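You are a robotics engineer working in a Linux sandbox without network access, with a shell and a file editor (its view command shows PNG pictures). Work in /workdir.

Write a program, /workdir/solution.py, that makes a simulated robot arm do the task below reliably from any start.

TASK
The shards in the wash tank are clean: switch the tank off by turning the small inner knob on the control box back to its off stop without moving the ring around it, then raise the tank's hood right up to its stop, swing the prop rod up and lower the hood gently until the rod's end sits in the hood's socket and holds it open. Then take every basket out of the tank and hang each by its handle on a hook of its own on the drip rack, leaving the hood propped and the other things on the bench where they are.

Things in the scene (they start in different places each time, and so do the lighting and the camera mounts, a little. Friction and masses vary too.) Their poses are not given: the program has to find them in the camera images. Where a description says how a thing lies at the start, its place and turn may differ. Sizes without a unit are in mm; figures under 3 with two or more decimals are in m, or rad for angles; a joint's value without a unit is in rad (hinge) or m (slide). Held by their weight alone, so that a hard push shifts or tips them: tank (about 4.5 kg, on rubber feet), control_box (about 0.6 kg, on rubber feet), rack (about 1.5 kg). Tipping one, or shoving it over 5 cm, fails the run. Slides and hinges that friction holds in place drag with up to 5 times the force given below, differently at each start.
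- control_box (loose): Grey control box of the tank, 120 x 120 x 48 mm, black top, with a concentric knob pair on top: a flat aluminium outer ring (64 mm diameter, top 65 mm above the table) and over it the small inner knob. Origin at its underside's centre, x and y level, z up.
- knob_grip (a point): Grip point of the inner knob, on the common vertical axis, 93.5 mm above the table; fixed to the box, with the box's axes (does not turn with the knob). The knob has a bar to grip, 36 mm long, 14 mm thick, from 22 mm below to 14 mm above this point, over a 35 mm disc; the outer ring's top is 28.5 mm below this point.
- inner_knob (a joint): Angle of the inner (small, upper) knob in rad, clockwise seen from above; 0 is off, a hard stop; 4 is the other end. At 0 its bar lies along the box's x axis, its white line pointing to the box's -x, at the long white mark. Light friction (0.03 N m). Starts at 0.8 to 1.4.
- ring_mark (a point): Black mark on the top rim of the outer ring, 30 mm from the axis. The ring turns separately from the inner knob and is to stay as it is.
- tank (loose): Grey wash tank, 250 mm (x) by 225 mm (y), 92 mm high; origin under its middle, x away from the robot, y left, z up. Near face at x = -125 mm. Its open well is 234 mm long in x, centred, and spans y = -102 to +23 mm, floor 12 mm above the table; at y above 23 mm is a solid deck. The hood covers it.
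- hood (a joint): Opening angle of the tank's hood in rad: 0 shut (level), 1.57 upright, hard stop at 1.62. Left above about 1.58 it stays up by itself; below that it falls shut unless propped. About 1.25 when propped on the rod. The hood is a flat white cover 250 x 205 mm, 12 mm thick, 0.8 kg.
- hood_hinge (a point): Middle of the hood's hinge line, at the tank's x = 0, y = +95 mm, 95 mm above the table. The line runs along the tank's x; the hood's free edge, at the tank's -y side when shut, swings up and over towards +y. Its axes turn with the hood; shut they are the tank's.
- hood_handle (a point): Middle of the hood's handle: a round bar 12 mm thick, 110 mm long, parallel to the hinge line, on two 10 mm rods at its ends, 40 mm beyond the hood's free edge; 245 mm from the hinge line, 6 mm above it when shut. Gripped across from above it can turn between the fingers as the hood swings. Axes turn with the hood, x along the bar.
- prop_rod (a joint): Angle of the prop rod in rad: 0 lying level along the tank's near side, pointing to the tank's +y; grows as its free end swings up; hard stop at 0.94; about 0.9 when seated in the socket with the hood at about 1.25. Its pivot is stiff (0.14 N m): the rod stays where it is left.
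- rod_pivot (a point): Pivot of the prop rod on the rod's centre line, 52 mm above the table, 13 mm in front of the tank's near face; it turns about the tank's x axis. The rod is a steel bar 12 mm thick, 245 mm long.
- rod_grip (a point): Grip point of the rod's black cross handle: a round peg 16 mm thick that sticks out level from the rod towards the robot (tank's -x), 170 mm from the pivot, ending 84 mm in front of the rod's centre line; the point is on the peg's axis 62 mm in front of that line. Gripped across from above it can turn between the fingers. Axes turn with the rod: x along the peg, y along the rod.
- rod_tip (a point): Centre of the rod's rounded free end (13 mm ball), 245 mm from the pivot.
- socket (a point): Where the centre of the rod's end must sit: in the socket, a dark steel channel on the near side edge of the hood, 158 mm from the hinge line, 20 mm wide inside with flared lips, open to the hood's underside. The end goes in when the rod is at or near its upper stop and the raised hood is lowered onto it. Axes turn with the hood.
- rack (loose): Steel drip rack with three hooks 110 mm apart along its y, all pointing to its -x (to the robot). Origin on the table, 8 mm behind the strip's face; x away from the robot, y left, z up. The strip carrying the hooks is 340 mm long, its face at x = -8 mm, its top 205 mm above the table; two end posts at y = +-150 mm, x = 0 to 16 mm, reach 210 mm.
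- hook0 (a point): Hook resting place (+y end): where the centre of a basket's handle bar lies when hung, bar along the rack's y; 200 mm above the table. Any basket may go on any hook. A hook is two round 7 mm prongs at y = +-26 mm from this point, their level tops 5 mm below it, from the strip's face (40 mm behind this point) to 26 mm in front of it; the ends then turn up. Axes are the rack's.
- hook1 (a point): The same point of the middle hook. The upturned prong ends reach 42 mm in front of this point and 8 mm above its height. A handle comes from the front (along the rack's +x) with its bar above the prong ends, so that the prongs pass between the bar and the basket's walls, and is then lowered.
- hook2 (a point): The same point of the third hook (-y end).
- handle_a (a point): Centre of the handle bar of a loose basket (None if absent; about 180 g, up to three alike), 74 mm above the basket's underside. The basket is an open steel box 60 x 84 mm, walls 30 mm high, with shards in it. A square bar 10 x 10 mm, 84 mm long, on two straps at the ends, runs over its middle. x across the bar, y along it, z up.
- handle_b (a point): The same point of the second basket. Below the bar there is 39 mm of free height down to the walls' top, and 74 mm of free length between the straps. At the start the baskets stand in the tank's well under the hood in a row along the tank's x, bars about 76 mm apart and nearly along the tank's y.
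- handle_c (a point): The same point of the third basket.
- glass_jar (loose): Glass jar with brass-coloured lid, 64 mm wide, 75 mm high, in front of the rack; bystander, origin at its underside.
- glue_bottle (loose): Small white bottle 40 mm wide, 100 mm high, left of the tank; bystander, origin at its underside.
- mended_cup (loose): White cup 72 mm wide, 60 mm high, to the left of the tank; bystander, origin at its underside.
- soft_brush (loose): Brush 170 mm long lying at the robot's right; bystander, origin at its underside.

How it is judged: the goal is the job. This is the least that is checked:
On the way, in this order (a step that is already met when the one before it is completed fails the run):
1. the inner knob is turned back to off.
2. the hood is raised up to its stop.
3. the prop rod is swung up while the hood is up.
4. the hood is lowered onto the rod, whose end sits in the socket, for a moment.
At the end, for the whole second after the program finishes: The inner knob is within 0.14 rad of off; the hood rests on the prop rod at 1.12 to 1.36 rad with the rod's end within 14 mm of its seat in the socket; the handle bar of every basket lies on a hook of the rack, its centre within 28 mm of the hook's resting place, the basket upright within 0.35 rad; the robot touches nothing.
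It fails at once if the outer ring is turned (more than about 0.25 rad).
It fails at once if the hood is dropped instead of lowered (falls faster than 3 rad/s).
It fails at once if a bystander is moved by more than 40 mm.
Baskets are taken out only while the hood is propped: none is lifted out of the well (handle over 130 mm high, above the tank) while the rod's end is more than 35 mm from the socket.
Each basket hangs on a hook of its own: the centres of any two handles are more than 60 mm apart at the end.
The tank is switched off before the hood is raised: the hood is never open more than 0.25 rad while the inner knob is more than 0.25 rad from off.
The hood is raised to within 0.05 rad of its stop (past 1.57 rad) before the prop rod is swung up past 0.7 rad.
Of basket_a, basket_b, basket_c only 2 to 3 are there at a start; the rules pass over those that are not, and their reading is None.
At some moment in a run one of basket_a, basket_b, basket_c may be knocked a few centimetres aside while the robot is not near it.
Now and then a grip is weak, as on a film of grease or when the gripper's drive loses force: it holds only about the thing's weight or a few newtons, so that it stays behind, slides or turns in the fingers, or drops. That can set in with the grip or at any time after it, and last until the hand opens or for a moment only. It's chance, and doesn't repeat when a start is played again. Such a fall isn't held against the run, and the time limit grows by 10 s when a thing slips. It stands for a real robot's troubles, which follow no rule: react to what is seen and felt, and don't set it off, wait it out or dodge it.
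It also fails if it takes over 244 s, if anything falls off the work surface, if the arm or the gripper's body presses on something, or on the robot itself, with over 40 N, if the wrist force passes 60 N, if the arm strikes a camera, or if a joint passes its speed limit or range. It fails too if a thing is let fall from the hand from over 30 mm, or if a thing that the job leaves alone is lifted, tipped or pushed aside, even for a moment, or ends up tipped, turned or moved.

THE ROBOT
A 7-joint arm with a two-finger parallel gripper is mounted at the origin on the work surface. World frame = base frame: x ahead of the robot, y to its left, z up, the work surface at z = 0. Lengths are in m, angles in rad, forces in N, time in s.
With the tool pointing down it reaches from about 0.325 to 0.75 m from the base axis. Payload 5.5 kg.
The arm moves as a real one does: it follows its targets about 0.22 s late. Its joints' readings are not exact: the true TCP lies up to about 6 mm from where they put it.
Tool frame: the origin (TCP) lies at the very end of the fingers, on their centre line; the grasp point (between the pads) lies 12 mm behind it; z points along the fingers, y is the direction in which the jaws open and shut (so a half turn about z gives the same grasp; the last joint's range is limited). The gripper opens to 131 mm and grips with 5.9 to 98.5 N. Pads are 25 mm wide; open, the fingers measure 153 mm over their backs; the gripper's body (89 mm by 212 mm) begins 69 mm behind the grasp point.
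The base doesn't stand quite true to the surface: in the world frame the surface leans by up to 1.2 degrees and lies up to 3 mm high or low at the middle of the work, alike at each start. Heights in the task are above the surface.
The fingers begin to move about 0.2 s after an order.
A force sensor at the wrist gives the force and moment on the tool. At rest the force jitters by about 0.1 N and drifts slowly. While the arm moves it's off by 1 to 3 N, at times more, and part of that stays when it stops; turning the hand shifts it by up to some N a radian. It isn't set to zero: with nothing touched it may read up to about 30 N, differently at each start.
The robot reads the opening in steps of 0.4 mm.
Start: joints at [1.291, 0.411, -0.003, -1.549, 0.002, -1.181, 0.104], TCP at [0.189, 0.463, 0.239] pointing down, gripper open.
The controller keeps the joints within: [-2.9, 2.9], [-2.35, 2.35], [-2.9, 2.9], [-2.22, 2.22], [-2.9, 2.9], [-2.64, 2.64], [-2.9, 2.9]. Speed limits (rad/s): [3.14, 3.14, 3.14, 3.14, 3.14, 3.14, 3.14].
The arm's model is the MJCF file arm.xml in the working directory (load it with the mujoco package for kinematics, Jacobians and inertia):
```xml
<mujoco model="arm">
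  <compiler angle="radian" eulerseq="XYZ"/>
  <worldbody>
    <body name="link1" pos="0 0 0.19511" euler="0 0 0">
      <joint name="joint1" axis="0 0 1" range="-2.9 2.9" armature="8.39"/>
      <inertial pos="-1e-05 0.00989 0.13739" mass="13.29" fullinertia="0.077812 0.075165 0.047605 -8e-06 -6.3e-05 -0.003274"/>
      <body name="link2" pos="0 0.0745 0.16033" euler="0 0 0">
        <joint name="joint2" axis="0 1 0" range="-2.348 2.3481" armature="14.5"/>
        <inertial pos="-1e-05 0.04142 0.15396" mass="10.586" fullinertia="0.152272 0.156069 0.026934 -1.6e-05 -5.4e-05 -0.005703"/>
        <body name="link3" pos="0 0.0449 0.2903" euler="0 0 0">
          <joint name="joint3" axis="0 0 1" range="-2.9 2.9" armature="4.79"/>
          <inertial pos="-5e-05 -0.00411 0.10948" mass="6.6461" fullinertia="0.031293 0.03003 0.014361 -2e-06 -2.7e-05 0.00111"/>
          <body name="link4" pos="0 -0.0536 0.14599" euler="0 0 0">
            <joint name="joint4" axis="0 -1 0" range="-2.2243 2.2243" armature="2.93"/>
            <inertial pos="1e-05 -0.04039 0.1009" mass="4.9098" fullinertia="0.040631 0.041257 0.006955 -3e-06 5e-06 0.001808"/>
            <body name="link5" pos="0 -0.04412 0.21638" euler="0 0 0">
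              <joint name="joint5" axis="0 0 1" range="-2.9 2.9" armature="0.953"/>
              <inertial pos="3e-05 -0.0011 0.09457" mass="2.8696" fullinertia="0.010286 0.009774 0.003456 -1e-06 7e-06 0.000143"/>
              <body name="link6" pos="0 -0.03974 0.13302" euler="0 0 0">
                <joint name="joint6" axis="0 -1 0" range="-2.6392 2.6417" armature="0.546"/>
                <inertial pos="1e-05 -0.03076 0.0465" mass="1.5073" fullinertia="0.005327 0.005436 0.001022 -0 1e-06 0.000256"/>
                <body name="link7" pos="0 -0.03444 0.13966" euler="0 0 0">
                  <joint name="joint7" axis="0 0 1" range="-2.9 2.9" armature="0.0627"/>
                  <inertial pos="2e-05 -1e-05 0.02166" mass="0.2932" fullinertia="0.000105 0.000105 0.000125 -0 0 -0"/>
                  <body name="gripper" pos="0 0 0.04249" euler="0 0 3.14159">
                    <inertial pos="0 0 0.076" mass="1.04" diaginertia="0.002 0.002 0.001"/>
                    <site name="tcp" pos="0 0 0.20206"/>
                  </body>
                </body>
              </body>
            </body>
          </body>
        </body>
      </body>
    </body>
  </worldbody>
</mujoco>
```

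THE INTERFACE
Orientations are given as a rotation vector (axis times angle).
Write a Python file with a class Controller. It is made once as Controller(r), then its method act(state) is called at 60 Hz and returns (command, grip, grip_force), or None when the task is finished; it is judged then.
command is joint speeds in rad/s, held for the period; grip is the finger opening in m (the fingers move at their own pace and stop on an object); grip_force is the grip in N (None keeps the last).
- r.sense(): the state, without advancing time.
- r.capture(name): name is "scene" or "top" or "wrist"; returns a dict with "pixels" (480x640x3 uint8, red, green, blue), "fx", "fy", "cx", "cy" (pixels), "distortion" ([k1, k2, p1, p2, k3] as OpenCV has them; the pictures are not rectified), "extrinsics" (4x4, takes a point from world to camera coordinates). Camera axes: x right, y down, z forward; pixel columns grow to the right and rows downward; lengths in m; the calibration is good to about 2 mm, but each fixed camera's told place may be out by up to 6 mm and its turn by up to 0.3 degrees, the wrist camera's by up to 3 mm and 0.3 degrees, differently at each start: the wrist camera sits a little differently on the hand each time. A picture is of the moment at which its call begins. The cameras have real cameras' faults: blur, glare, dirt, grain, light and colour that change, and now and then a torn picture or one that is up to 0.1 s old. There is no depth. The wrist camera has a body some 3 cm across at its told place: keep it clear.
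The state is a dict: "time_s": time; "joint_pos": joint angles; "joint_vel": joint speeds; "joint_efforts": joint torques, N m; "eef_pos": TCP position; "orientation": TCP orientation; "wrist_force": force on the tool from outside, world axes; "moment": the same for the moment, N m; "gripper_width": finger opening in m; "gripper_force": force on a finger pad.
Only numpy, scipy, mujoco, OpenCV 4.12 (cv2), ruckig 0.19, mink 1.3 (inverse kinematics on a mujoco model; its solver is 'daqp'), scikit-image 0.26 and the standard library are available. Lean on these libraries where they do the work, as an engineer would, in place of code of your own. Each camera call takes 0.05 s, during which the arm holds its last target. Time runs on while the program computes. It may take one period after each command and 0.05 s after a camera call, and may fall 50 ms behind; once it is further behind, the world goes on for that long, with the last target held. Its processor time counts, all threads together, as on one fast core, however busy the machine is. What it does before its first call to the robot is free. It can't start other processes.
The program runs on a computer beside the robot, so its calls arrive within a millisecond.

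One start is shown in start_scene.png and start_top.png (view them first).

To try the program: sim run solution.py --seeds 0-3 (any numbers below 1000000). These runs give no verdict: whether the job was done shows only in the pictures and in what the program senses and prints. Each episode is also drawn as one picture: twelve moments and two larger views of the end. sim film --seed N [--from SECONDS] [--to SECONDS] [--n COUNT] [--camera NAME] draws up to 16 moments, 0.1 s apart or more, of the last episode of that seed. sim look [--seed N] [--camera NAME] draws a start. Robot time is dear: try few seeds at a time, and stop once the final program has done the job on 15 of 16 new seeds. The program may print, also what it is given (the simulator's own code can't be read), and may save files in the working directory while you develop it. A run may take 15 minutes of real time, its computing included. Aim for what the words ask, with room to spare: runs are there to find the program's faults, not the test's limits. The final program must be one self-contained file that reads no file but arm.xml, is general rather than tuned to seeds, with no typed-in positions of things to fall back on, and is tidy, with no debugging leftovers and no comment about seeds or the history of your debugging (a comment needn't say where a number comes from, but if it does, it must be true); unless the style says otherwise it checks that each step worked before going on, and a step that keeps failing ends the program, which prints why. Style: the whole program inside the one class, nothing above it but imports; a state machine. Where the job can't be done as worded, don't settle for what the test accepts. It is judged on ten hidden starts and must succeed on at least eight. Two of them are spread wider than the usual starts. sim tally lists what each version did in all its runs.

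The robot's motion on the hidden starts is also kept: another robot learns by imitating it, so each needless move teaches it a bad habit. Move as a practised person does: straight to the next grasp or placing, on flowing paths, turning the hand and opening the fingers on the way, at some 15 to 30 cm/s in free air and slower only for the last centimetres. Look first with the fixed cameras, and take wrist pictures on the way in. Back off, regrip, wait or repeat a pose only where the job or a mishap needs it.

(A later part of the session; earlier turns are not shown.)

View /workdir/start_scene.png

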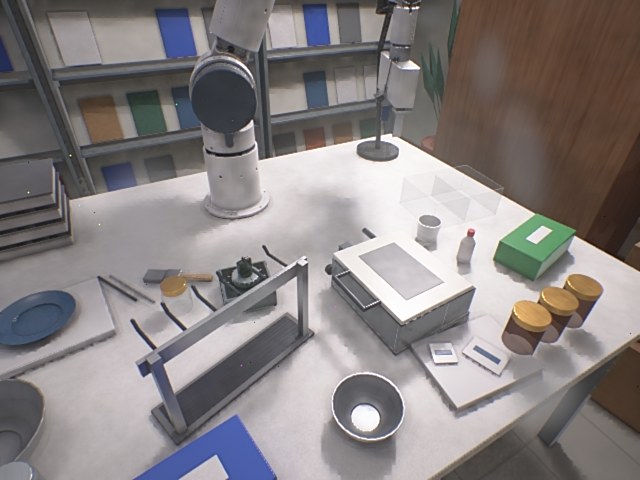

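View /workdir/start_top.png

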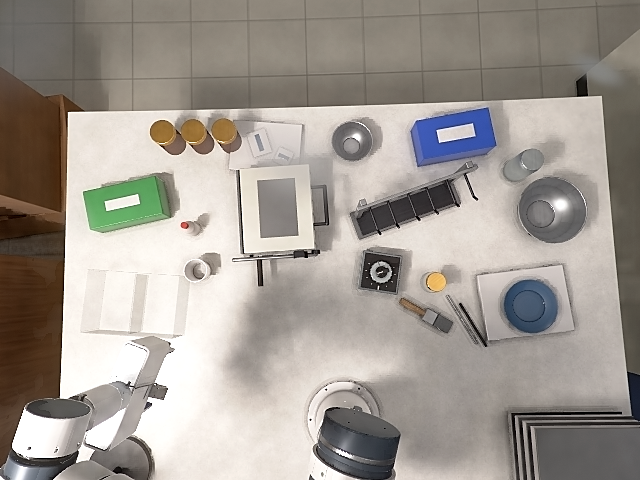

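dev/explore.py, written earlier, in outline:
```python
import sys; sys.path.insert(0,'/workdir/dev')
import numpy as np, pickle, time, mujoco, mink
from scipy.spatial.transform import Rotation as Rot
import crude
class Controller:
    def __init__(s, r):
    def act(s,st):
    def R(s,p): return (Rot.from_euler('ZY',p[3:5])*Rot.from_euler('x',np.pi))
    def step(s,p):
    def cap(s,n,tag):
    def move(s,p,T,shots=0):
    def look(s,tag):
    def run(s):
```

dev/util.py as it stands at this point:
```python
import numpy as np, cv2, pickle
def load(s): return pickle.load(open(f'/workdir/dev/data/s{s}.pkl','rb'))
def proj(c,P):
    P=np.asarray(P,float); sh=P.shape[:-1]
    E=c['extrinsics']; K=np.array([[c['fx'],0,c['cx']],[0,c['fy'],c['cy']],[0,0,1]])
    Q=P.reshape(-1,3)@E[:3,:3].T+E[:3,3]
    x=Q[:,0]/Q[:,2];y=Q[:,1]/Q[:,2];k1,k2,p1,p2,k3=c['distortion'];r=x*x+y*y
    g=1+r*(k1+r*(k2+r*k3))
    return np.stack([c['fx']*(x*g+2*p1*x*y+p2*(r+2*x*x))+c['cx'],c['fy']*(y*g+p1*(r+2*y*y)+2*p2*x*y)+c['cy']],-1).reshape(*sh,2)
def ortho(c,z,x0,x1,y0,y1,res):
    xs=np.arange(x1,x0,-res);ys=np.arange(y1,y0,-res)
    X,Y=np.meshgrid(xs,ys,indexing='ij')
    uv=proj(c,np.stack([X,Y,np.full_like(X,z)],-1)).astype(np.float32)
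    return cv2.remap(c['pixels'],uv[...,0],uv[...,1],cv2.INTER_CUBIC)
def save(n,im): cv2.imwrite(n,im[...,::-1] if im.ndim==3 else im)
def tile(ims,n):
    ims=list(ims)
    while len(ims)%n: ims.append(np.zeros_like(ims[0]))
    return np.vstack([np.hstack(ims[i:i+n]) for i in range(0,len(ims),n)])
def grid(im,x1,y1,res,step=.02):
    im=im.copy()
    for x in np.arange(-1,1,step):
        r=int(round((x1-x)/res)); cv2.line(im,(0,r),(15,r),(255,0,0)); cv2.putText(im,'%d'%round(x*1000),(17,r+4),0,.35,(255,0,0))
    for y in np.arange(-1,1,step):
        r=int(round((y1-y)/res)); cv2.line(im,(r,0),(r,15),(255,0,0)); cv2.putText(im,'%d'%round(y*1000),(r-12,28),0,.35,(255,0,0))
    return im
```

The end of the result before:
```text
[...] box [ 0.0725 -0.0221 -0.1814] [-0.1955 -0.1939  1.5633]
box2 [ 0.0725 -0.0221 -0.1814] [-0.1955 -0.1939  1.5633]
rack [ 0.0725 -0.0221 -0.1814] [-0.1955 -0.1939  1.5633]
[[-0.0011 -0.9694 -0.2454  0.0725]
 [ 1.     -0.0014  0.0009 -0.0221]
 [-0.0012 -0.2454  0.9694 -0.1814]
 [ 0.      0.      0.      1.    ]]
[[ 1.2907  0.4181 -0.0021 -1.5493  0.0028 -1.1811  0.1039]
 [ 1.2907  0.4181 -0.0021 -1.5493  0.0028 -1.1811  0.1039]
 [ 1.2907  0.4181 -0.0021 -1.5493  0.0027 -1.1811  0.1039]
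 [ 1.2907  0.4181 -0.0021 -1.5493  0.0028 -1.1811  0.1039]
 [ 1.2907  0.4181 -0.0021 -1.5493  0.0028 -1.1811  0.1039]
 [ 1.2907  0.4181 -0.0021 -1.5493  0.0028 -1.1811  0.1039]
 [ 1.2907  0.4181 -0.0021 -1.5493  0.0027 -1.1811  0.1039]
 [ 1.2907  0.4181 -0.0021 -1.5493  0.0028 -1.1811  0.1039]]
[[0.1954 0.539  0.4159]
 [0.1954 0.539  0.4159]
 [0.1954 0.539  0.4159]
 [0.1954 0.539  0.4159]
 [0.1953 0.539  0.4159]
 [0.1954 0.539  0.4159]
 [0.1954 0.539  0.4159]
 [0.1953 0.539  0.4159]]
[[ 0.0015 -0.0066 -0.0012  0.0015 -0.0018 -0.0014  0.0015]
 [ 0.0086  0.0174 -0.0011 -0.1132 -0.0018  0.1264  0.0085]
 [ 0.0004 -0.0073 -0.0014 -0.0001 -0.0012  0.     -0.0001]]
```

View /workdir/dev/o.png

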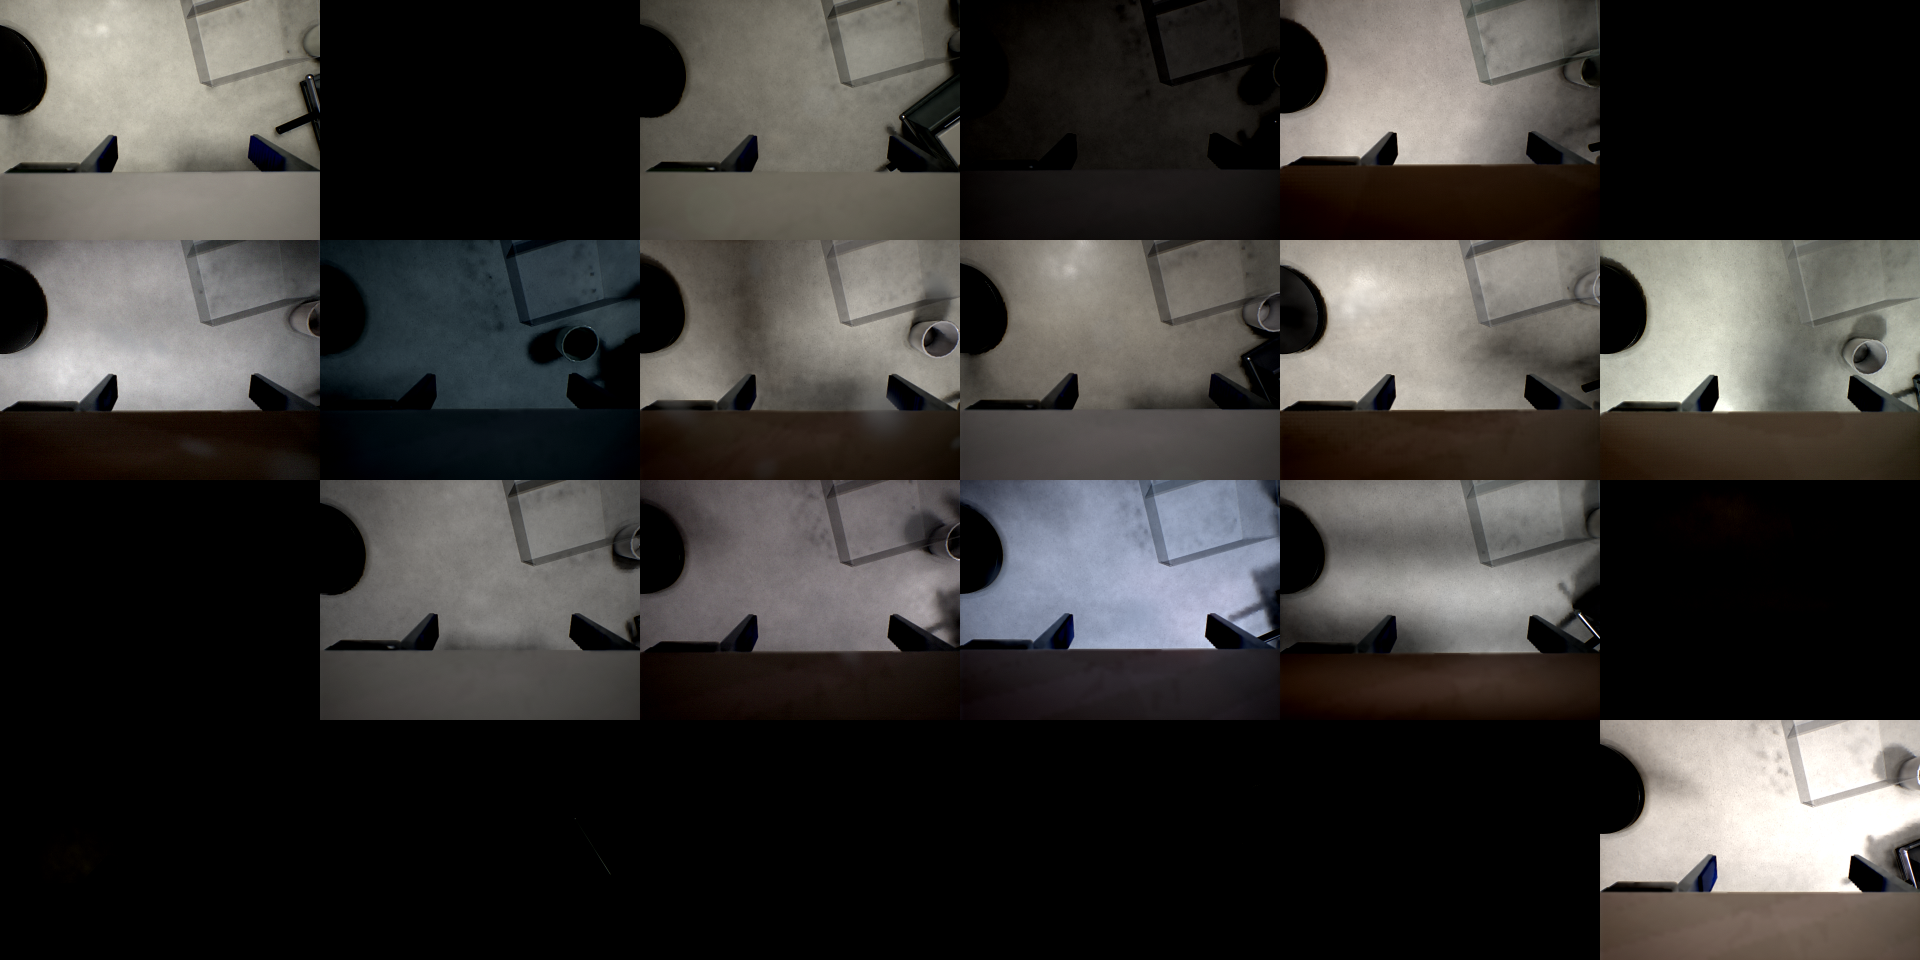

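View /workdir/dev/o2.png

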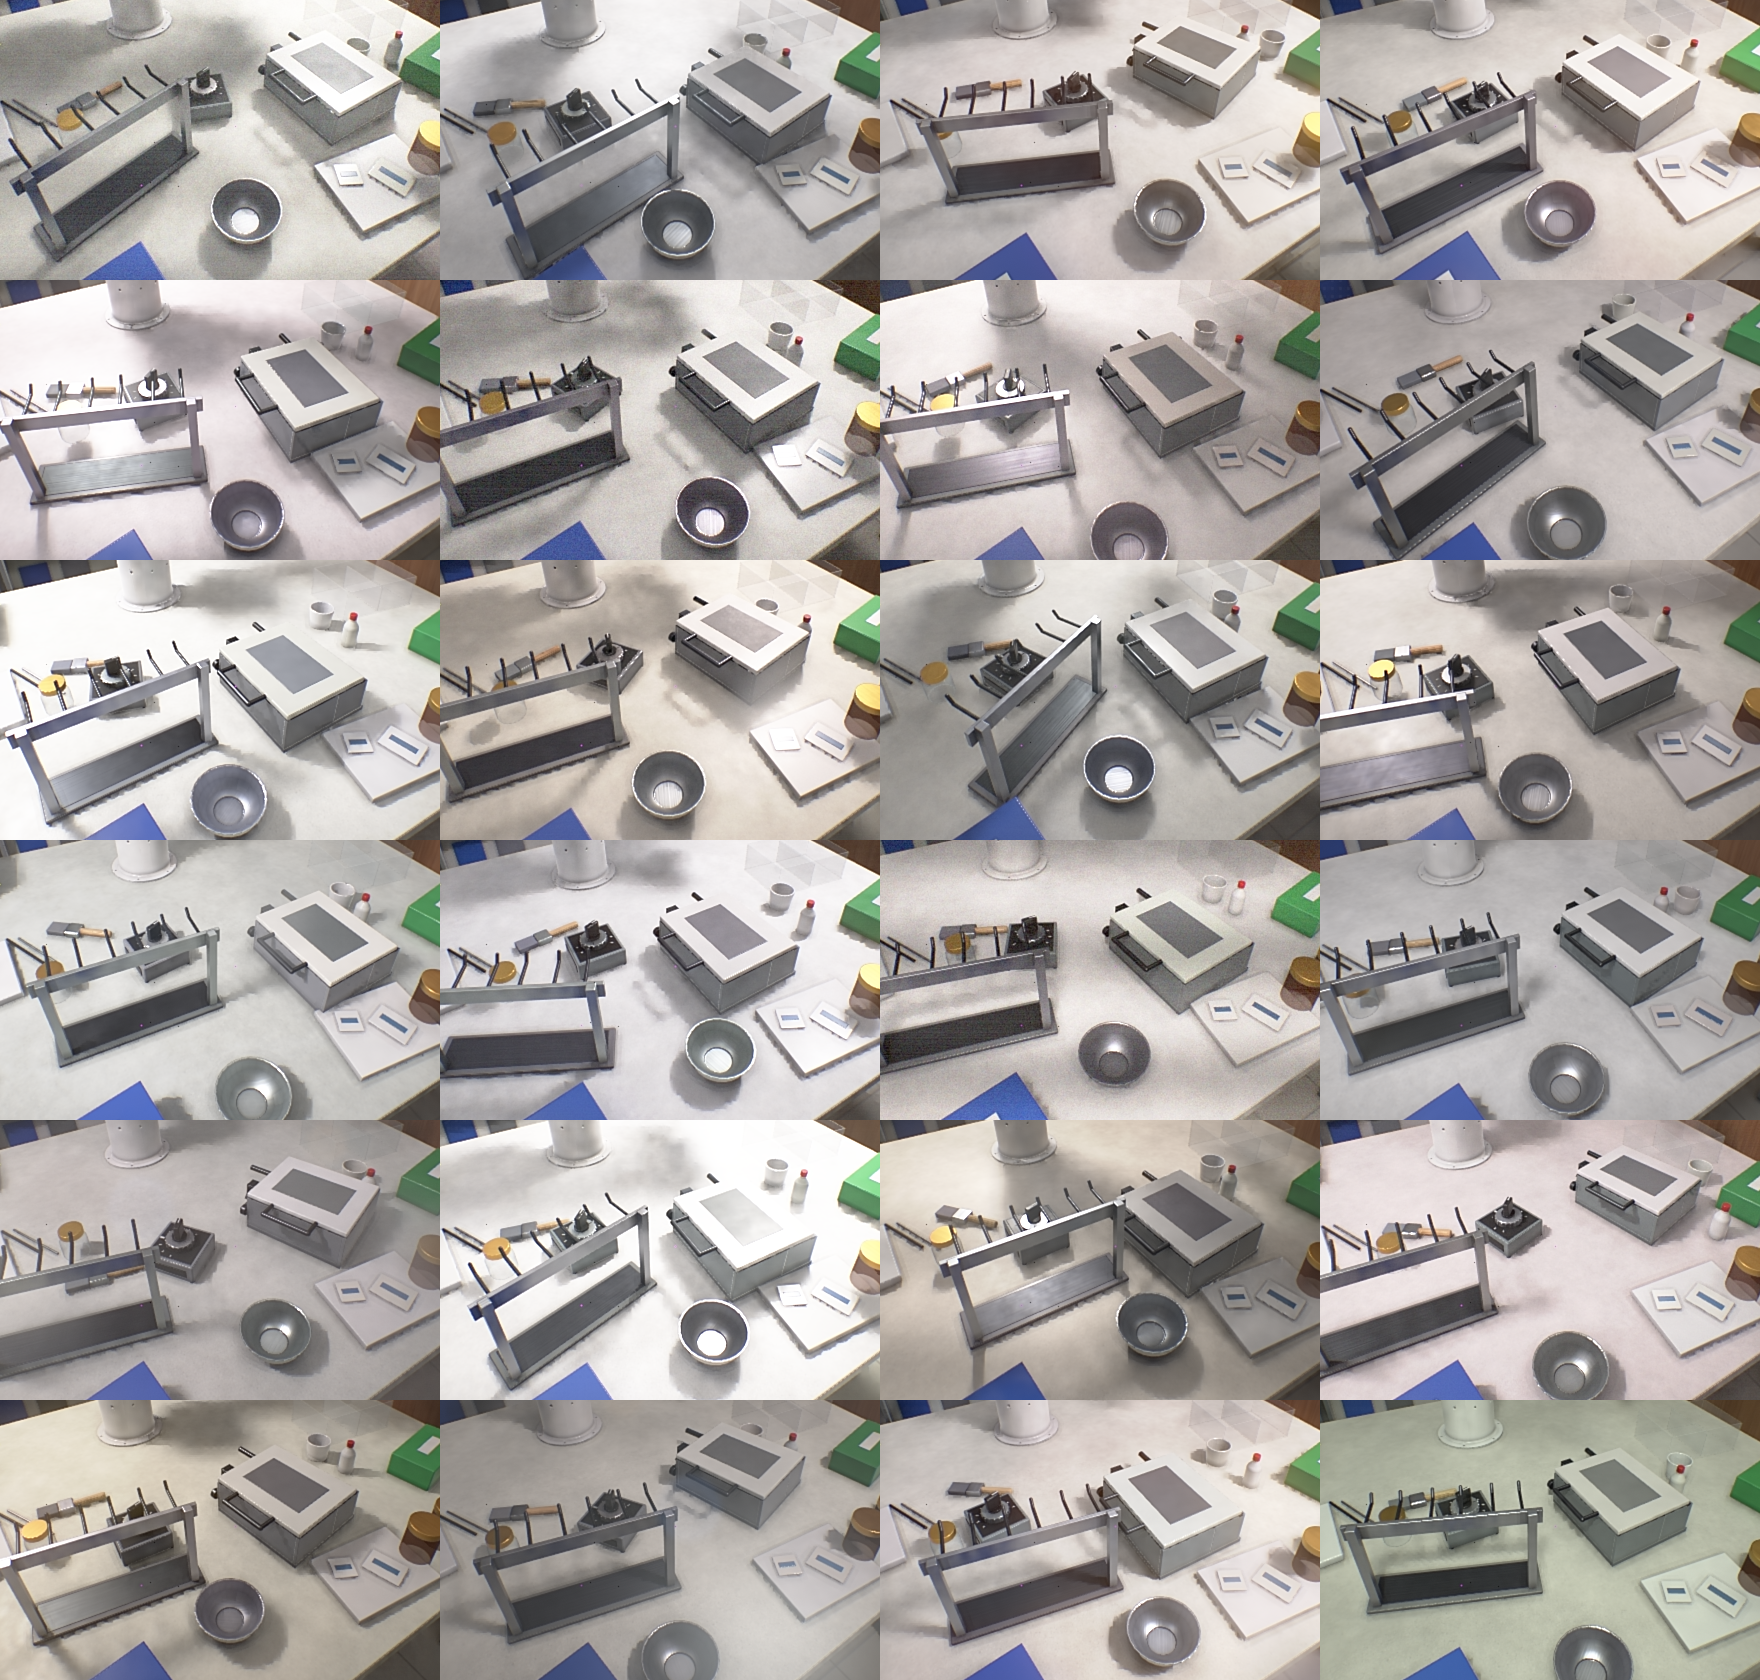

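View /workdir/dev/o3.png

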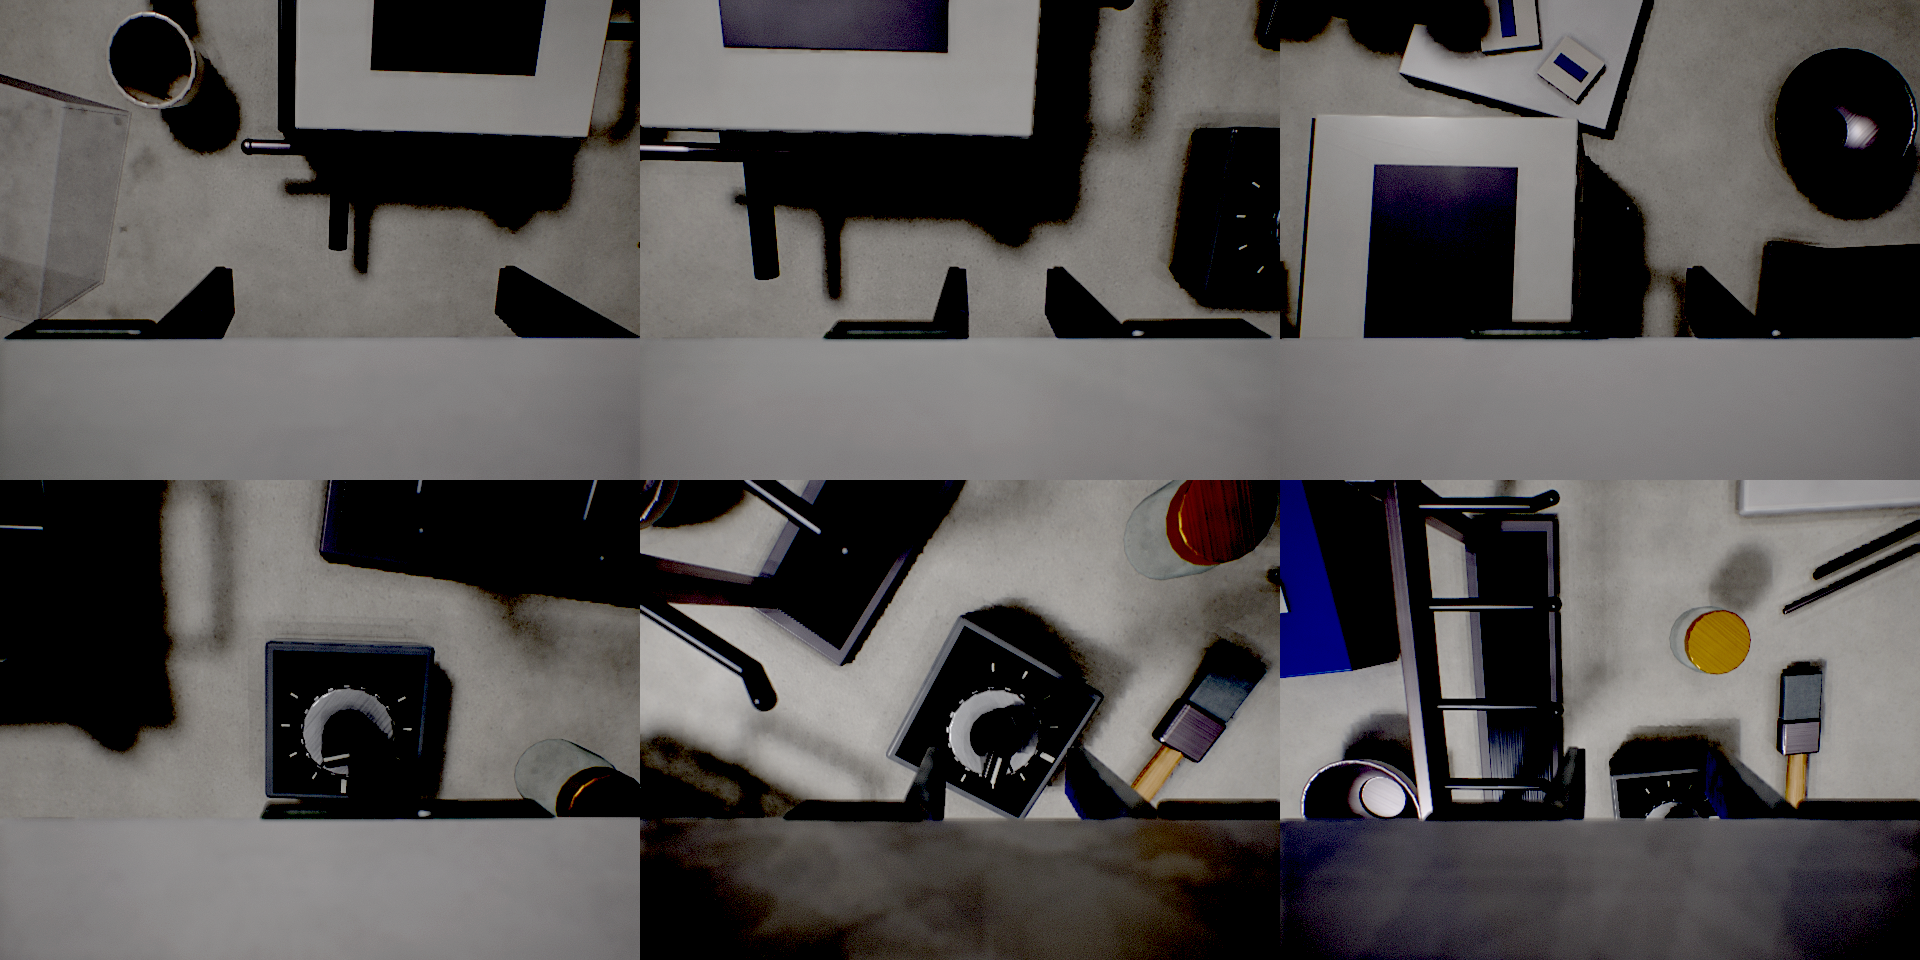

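```bash
cd /workdir; cat > dev/explore2.py <<'E'
import sys; sys.path.insert(0,'/workdir/dev')
import explore, numpy as np, pickle, time
class Controller(explore.Controller):
    def cap(s,n,tag):
        c=super().cap(n,tag)
        if n=='wrist': print(tag,'%.2f'%s.pics[-1][2]['time_s'],c['pixels'][:320].mean().round(1),c['pixels'].max(),end=' | ')
        return c
    def run(s):
        for i in range(10): s.cap('wrist','s')
        s.st=s.r.sense()
        yield from super().run()
        pickle.dump((s.log,s.pics),open('/workdir/dev/data/ex%d.pkl'%(time.time()*1000),'wb'))
E
sim run dev/explore2.py --seeds 1; sim run dev/explore2.py --seeds 20; ls dev/data/ex*
```

```text
seed 1: ran (17.36 s, 0.34 s of it while the program computed)
  peaks (forces smoothed over 0.04 s; joint_speed as a share of its limit): {'wrist_N': 1.88, 'joint_speed': 0.59}
  printed:
    s 0.00 0.0 0 | s 0.05 0.0 0 | s 0.10 0.0 0 | s 0.15 0.0 0 | s 0.20 0.0 0 | s 0.25 0.0 0 | s 0.30 0.0 0 | s 0.35 0.0 0 | s 0.40 0.0 0 | s 0.45 0.0 0 | {'tank': array([0.61      , 0.24      , 0.13089969]), 'box': array([ 0.43, -0.14,  0.  ]), 'rack': array([ 0.68      , -0.18      ,  0.13089969])} 0.21968124000000006
    0.7583
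    peg 3.39 0.0 15 | mv 3.76 0.0 8 | mv 4.01 0.0 0 | mv 4.26 0.0 4 | mv 4.51 0.0 2 | mv 4.76 0.0 6 | pivot 5.46 0.0 13 | handle 8.16 0.0 0 | mv 9.68 0.0 8 | mv 9.88 0.0 22 | mv 10.09 0.0 11 | mv 10.29 0.0 2 | mv 10.49 0.0 9 | box 11.18 0.0 16 | box2 12.96 0.0 27 | rack 15.78 0.0 58 | 
seed 1 drawn, picture: /workdir/pics/film_26_1.png
1 run
seed 20: ran (17.34 s, 0.33 s of it while the program computed)
  peaks (forces smoothed over 0.04 s; joint_speed as a share of its limit): {'wrist_N': 1.88, 'joint_speed': 0.59}
  printed:
    s 0.00 0.0 0 | s 0.05 0.0 0 | s 0.10 0.0 0 | s 0.15 0.0 0 | s 0.20 0.0 0 | s 0.25 0.0 0 | s 0.30 0.0 0 | s 0.35 0.0 0 | s 0.40 0.0 0 | s 0.45 0.0 0 | {'tank': array([0.6       , 0.17      , 0.17453293]), 'box': array([ 0.48      , -0.165     , -0.04363323]), 'rack': array([ 0.625     , -0.26      , -0.13089969])} 0.21197644300000001
    0.7583
    peg 3.39 0.0 30 | mv 3.76 0.0 27 | mv 4.01 0.0 25 | mv 4.26 0.0 22 | mv 4.51 0.0 15 | mv 4.76 0.0 18 | pivot 5.46 0.0 25 | handle 8.16 0.0 60 | mv 9.68 0.0 37 | mv 9.88 0.0 49 | mv 10.09 0.0 53 | mv 10.29 0.0 46 | mv 10.49 0.0 65 | box 11.18 0.0 69 | box2 12.96 0.4 117 | rack 15.78 0.1 60 | 
seed 20 drawn, picture: /workdir/pics/film_27_20.png
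1 run
dev/data/ex.pkl
dev/data/ex1799219967857.pkl
dev/data/ex1799219989129.pkl
```

```bash
cd /workdir/dev; mv data/ex1799219967857.pkl data/ex1.pkl; mv data/ex1799219989129.pkl data/ex20.pkl; python - <<'E'
from util import *
import mujoco; print(mujoco.__version__); print(mujoco.mj_multiRay.__doc__)
from scipy.spatial.transform import Rotation as Rot
log,pics=pickle.load(open('data/ex1.pkl','rb'))
ims=[]
for cam in ['scene','top']:
  for tag,n,s,c in pics:
    if n!=cam or tag=='start': continue
    R=Rot.from_rotvec(s['orientation']).as_matrix();p=s['eef_pos']
    f=lambda P: proj(c,np.array(P)/1000@R.T+p)
    u=f([0,0,-110]); k=3.5; x0,y0=(u-85).astype(int)
    M=np.array([[k,0,-x0*k],[0,k,-y0*k]]);im=cv2.warpAffine(c['pixels'],M,(600,600),flags=cv2.INTER_CUBIC)
    for x in(-30,30):
      for y in(-106,106):
        for z in(-81,-190):
            cv2.circle(im,tuple(((f([x,y,z])-[x0,y0])*k).astype(int)),3,(255,0,0),-1)
    w=s['gripper_width']*500
    for x in(-12.5,12.5):
        for y in(-w,w): cv2.circle(im,tuple(((f([x,y,0])-[x0,y0])*k).astype(int)),2,(0,255,0),-1)
    ims.append(im)
save('o.png',tile(ims[:6],3));save('o2.png',tile(ims[6:],3))
E
```

View /workdir/dev/o.png

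View /workdir/dev/o2.png

```text
3.10.0
mj_multiRay(m: mujoco._structs.MjModel, d: mujoco._structs.MjData, pnt: typing.Annotated[numpy.typing.NDArray[numpy.float64], "[3, 1]"], vec: typing.Annotated[numpy.typing.NDArray[numpy.float64], "[m, 1]"], geomgroup: typing.Annotated[numpy.typing.NDArray[numpy.uint8], "[6, 1]"] | None, flg_static: bool, bodyexclude: typing.SupportsInt | typing.SupportsIndex, geomid: typing.Annotated[numpy.typing.NDArray[numpy.int32], "[m, 1]", "flags.writeable"], dist: typing.Annotated[numpy.typing.NDArray[numpy.float64], "[m, 1]", "flags.writeable"], normal: typing.Annotated[numpy.typing.NDArray[numpy.float64], "[m, 1]", "flags.writeable"] | None, nray: typing.SupportsInt | typing.SupportsIndex, cutoff: typing.SupportsFloat | typing.SupportsIndex) -> None

Intersect multiple rays emanating from a single point, compute normals if given. Similar semantics to mj_ray, but vec, normal and dist are arrays. Geoms further than cutoff are ignored.
```

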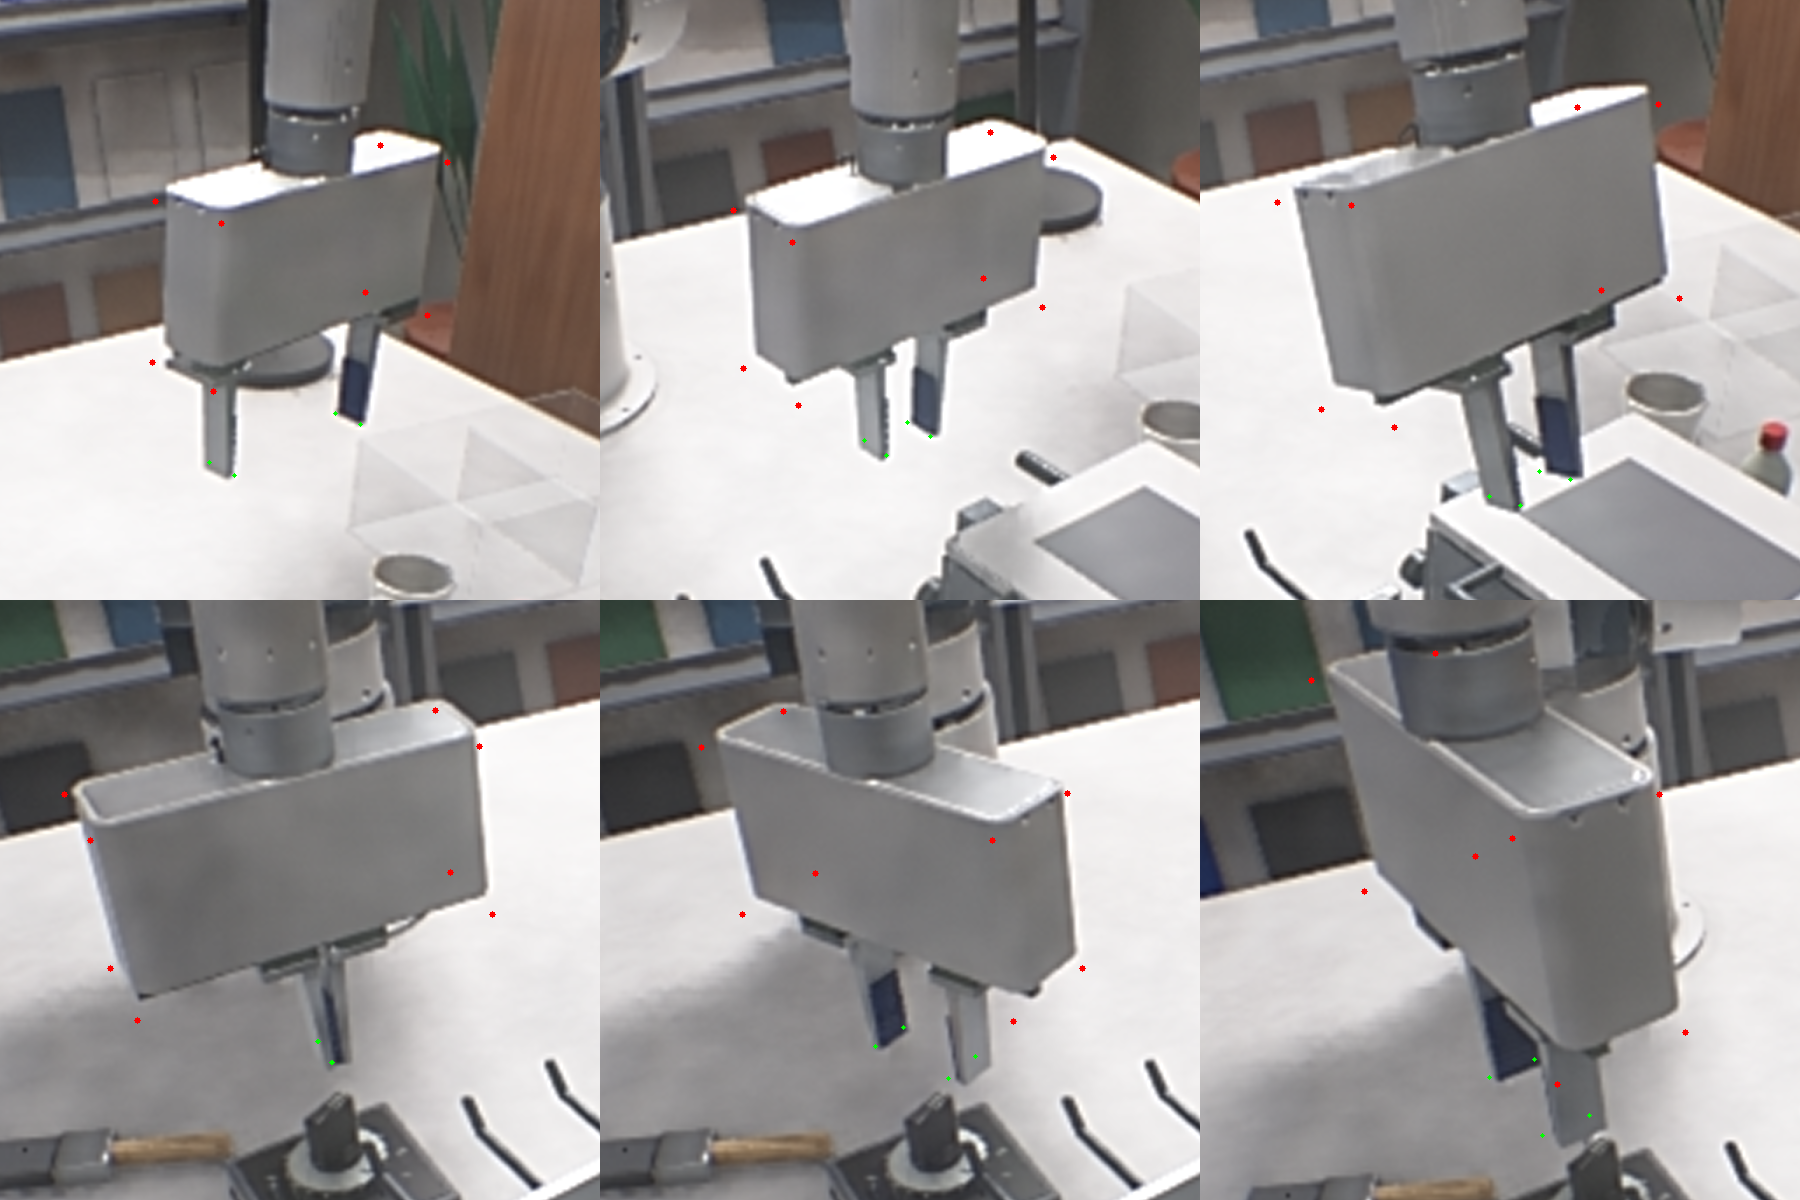

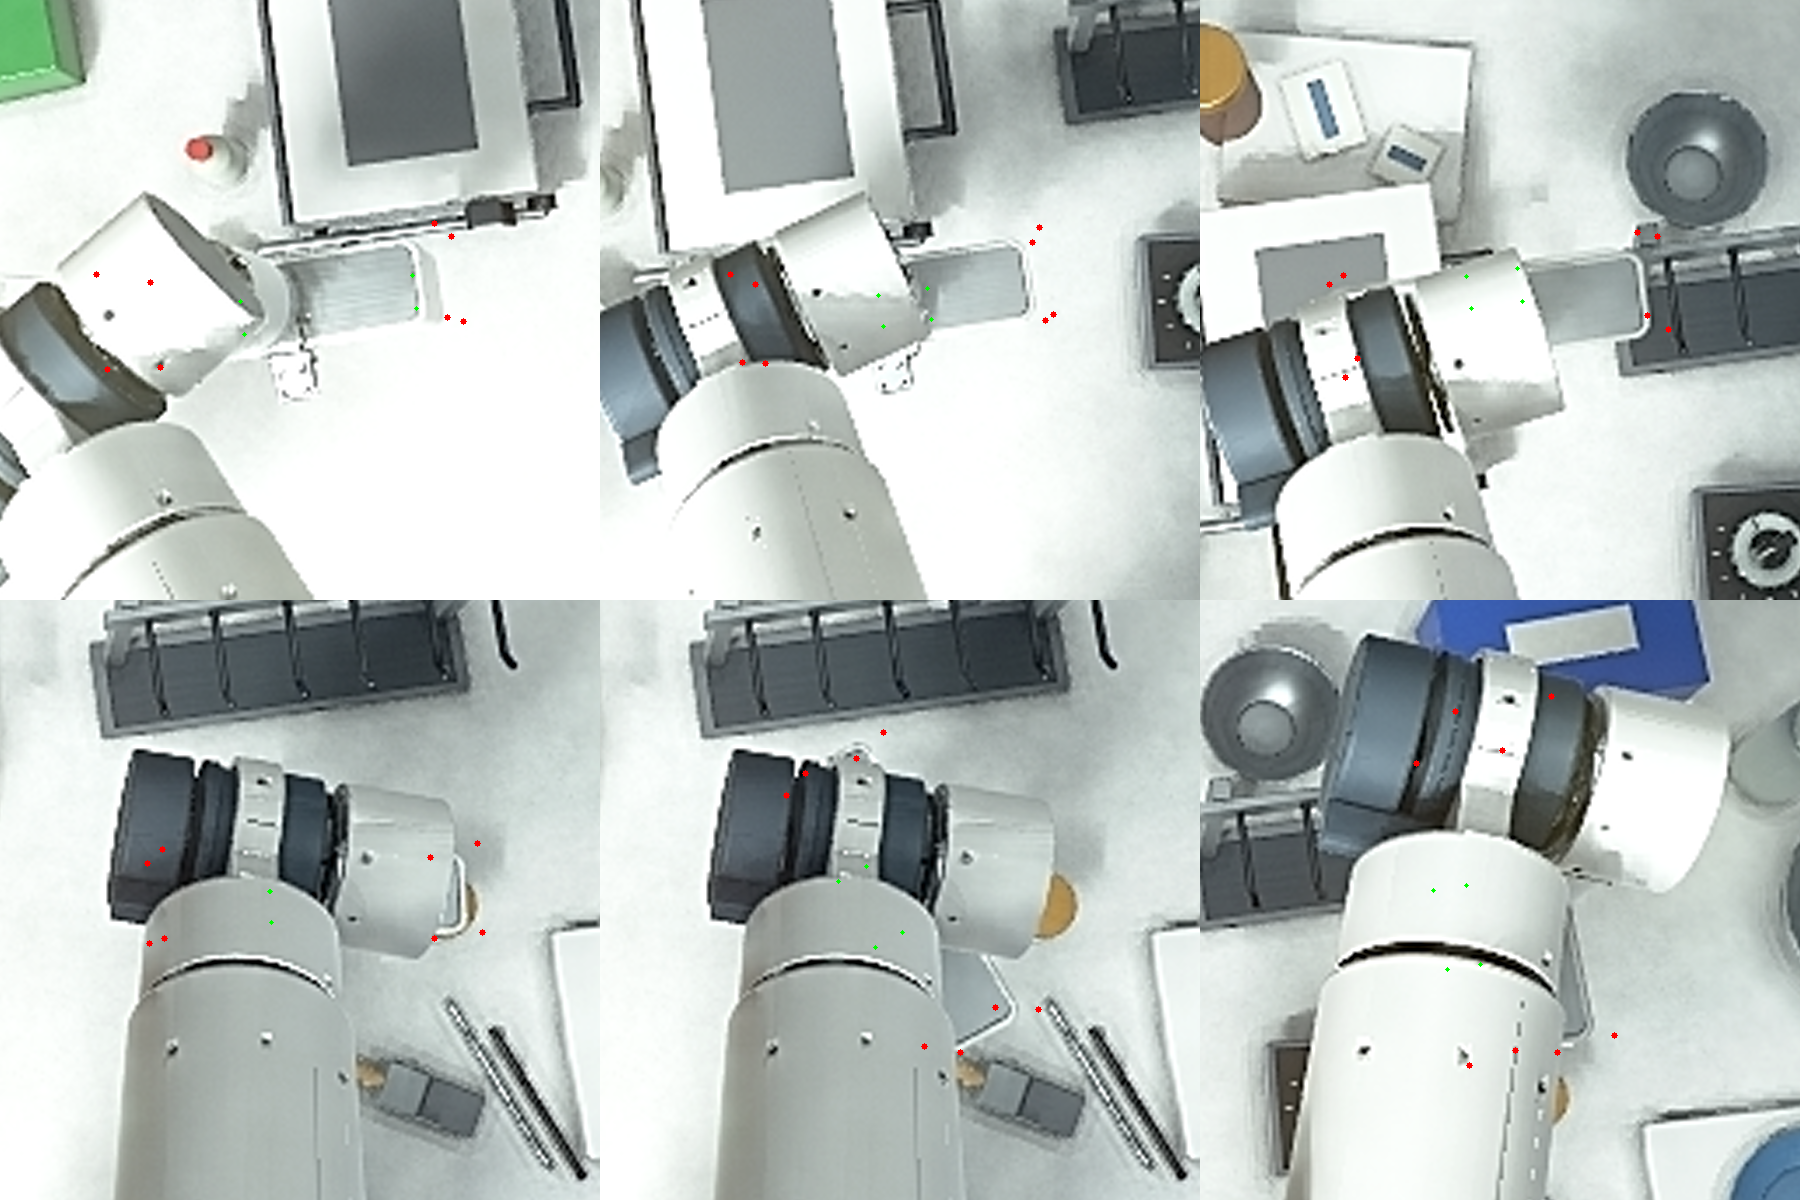

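```bash
cd /workdir/dev; python - <<'E'
from util import *
from scipy.spatial.transform import Rotation as Rot
ims=[]
for sd in [8,15]:
  d=load(sd);s=d['state']
  for cam in ['top','scene']:
    c=d[cam][2]
    R=Rot.from_rotvec(s['orientation']).as_matrix();p=s['eef_pos']
    f=lambda P: proj(c,np.array(P)/1000@R.T+p)
    u=f([0,0,-130]); k=6; x0,y0=(u-70).astype(int)
    M=np.array([[k,0,-x0*k],[0,k,-y0*k]],float);im=cv2.warpAffine(c['pixels'],M,(840,840),flags=cv2.INTER_CUBIC)
    for x in(-28,28):
      for y in(-100,100):
        for z in(-96,-200):
            cv2.circle(im,tuple(((f([x,y,z])-[x0,y0])*k).astype(int)),3,(255,0,0),-1)
    for z in range(-200,-70,20): cv2.circle(im,tuple(((f([-61,0,z])-[x0,y0])*k).astype(int)),3,(0,255,0),-1)
    ims.append(im)
save('o.png',tile(ims,2))
E
```

View /workdir/dev/o.png

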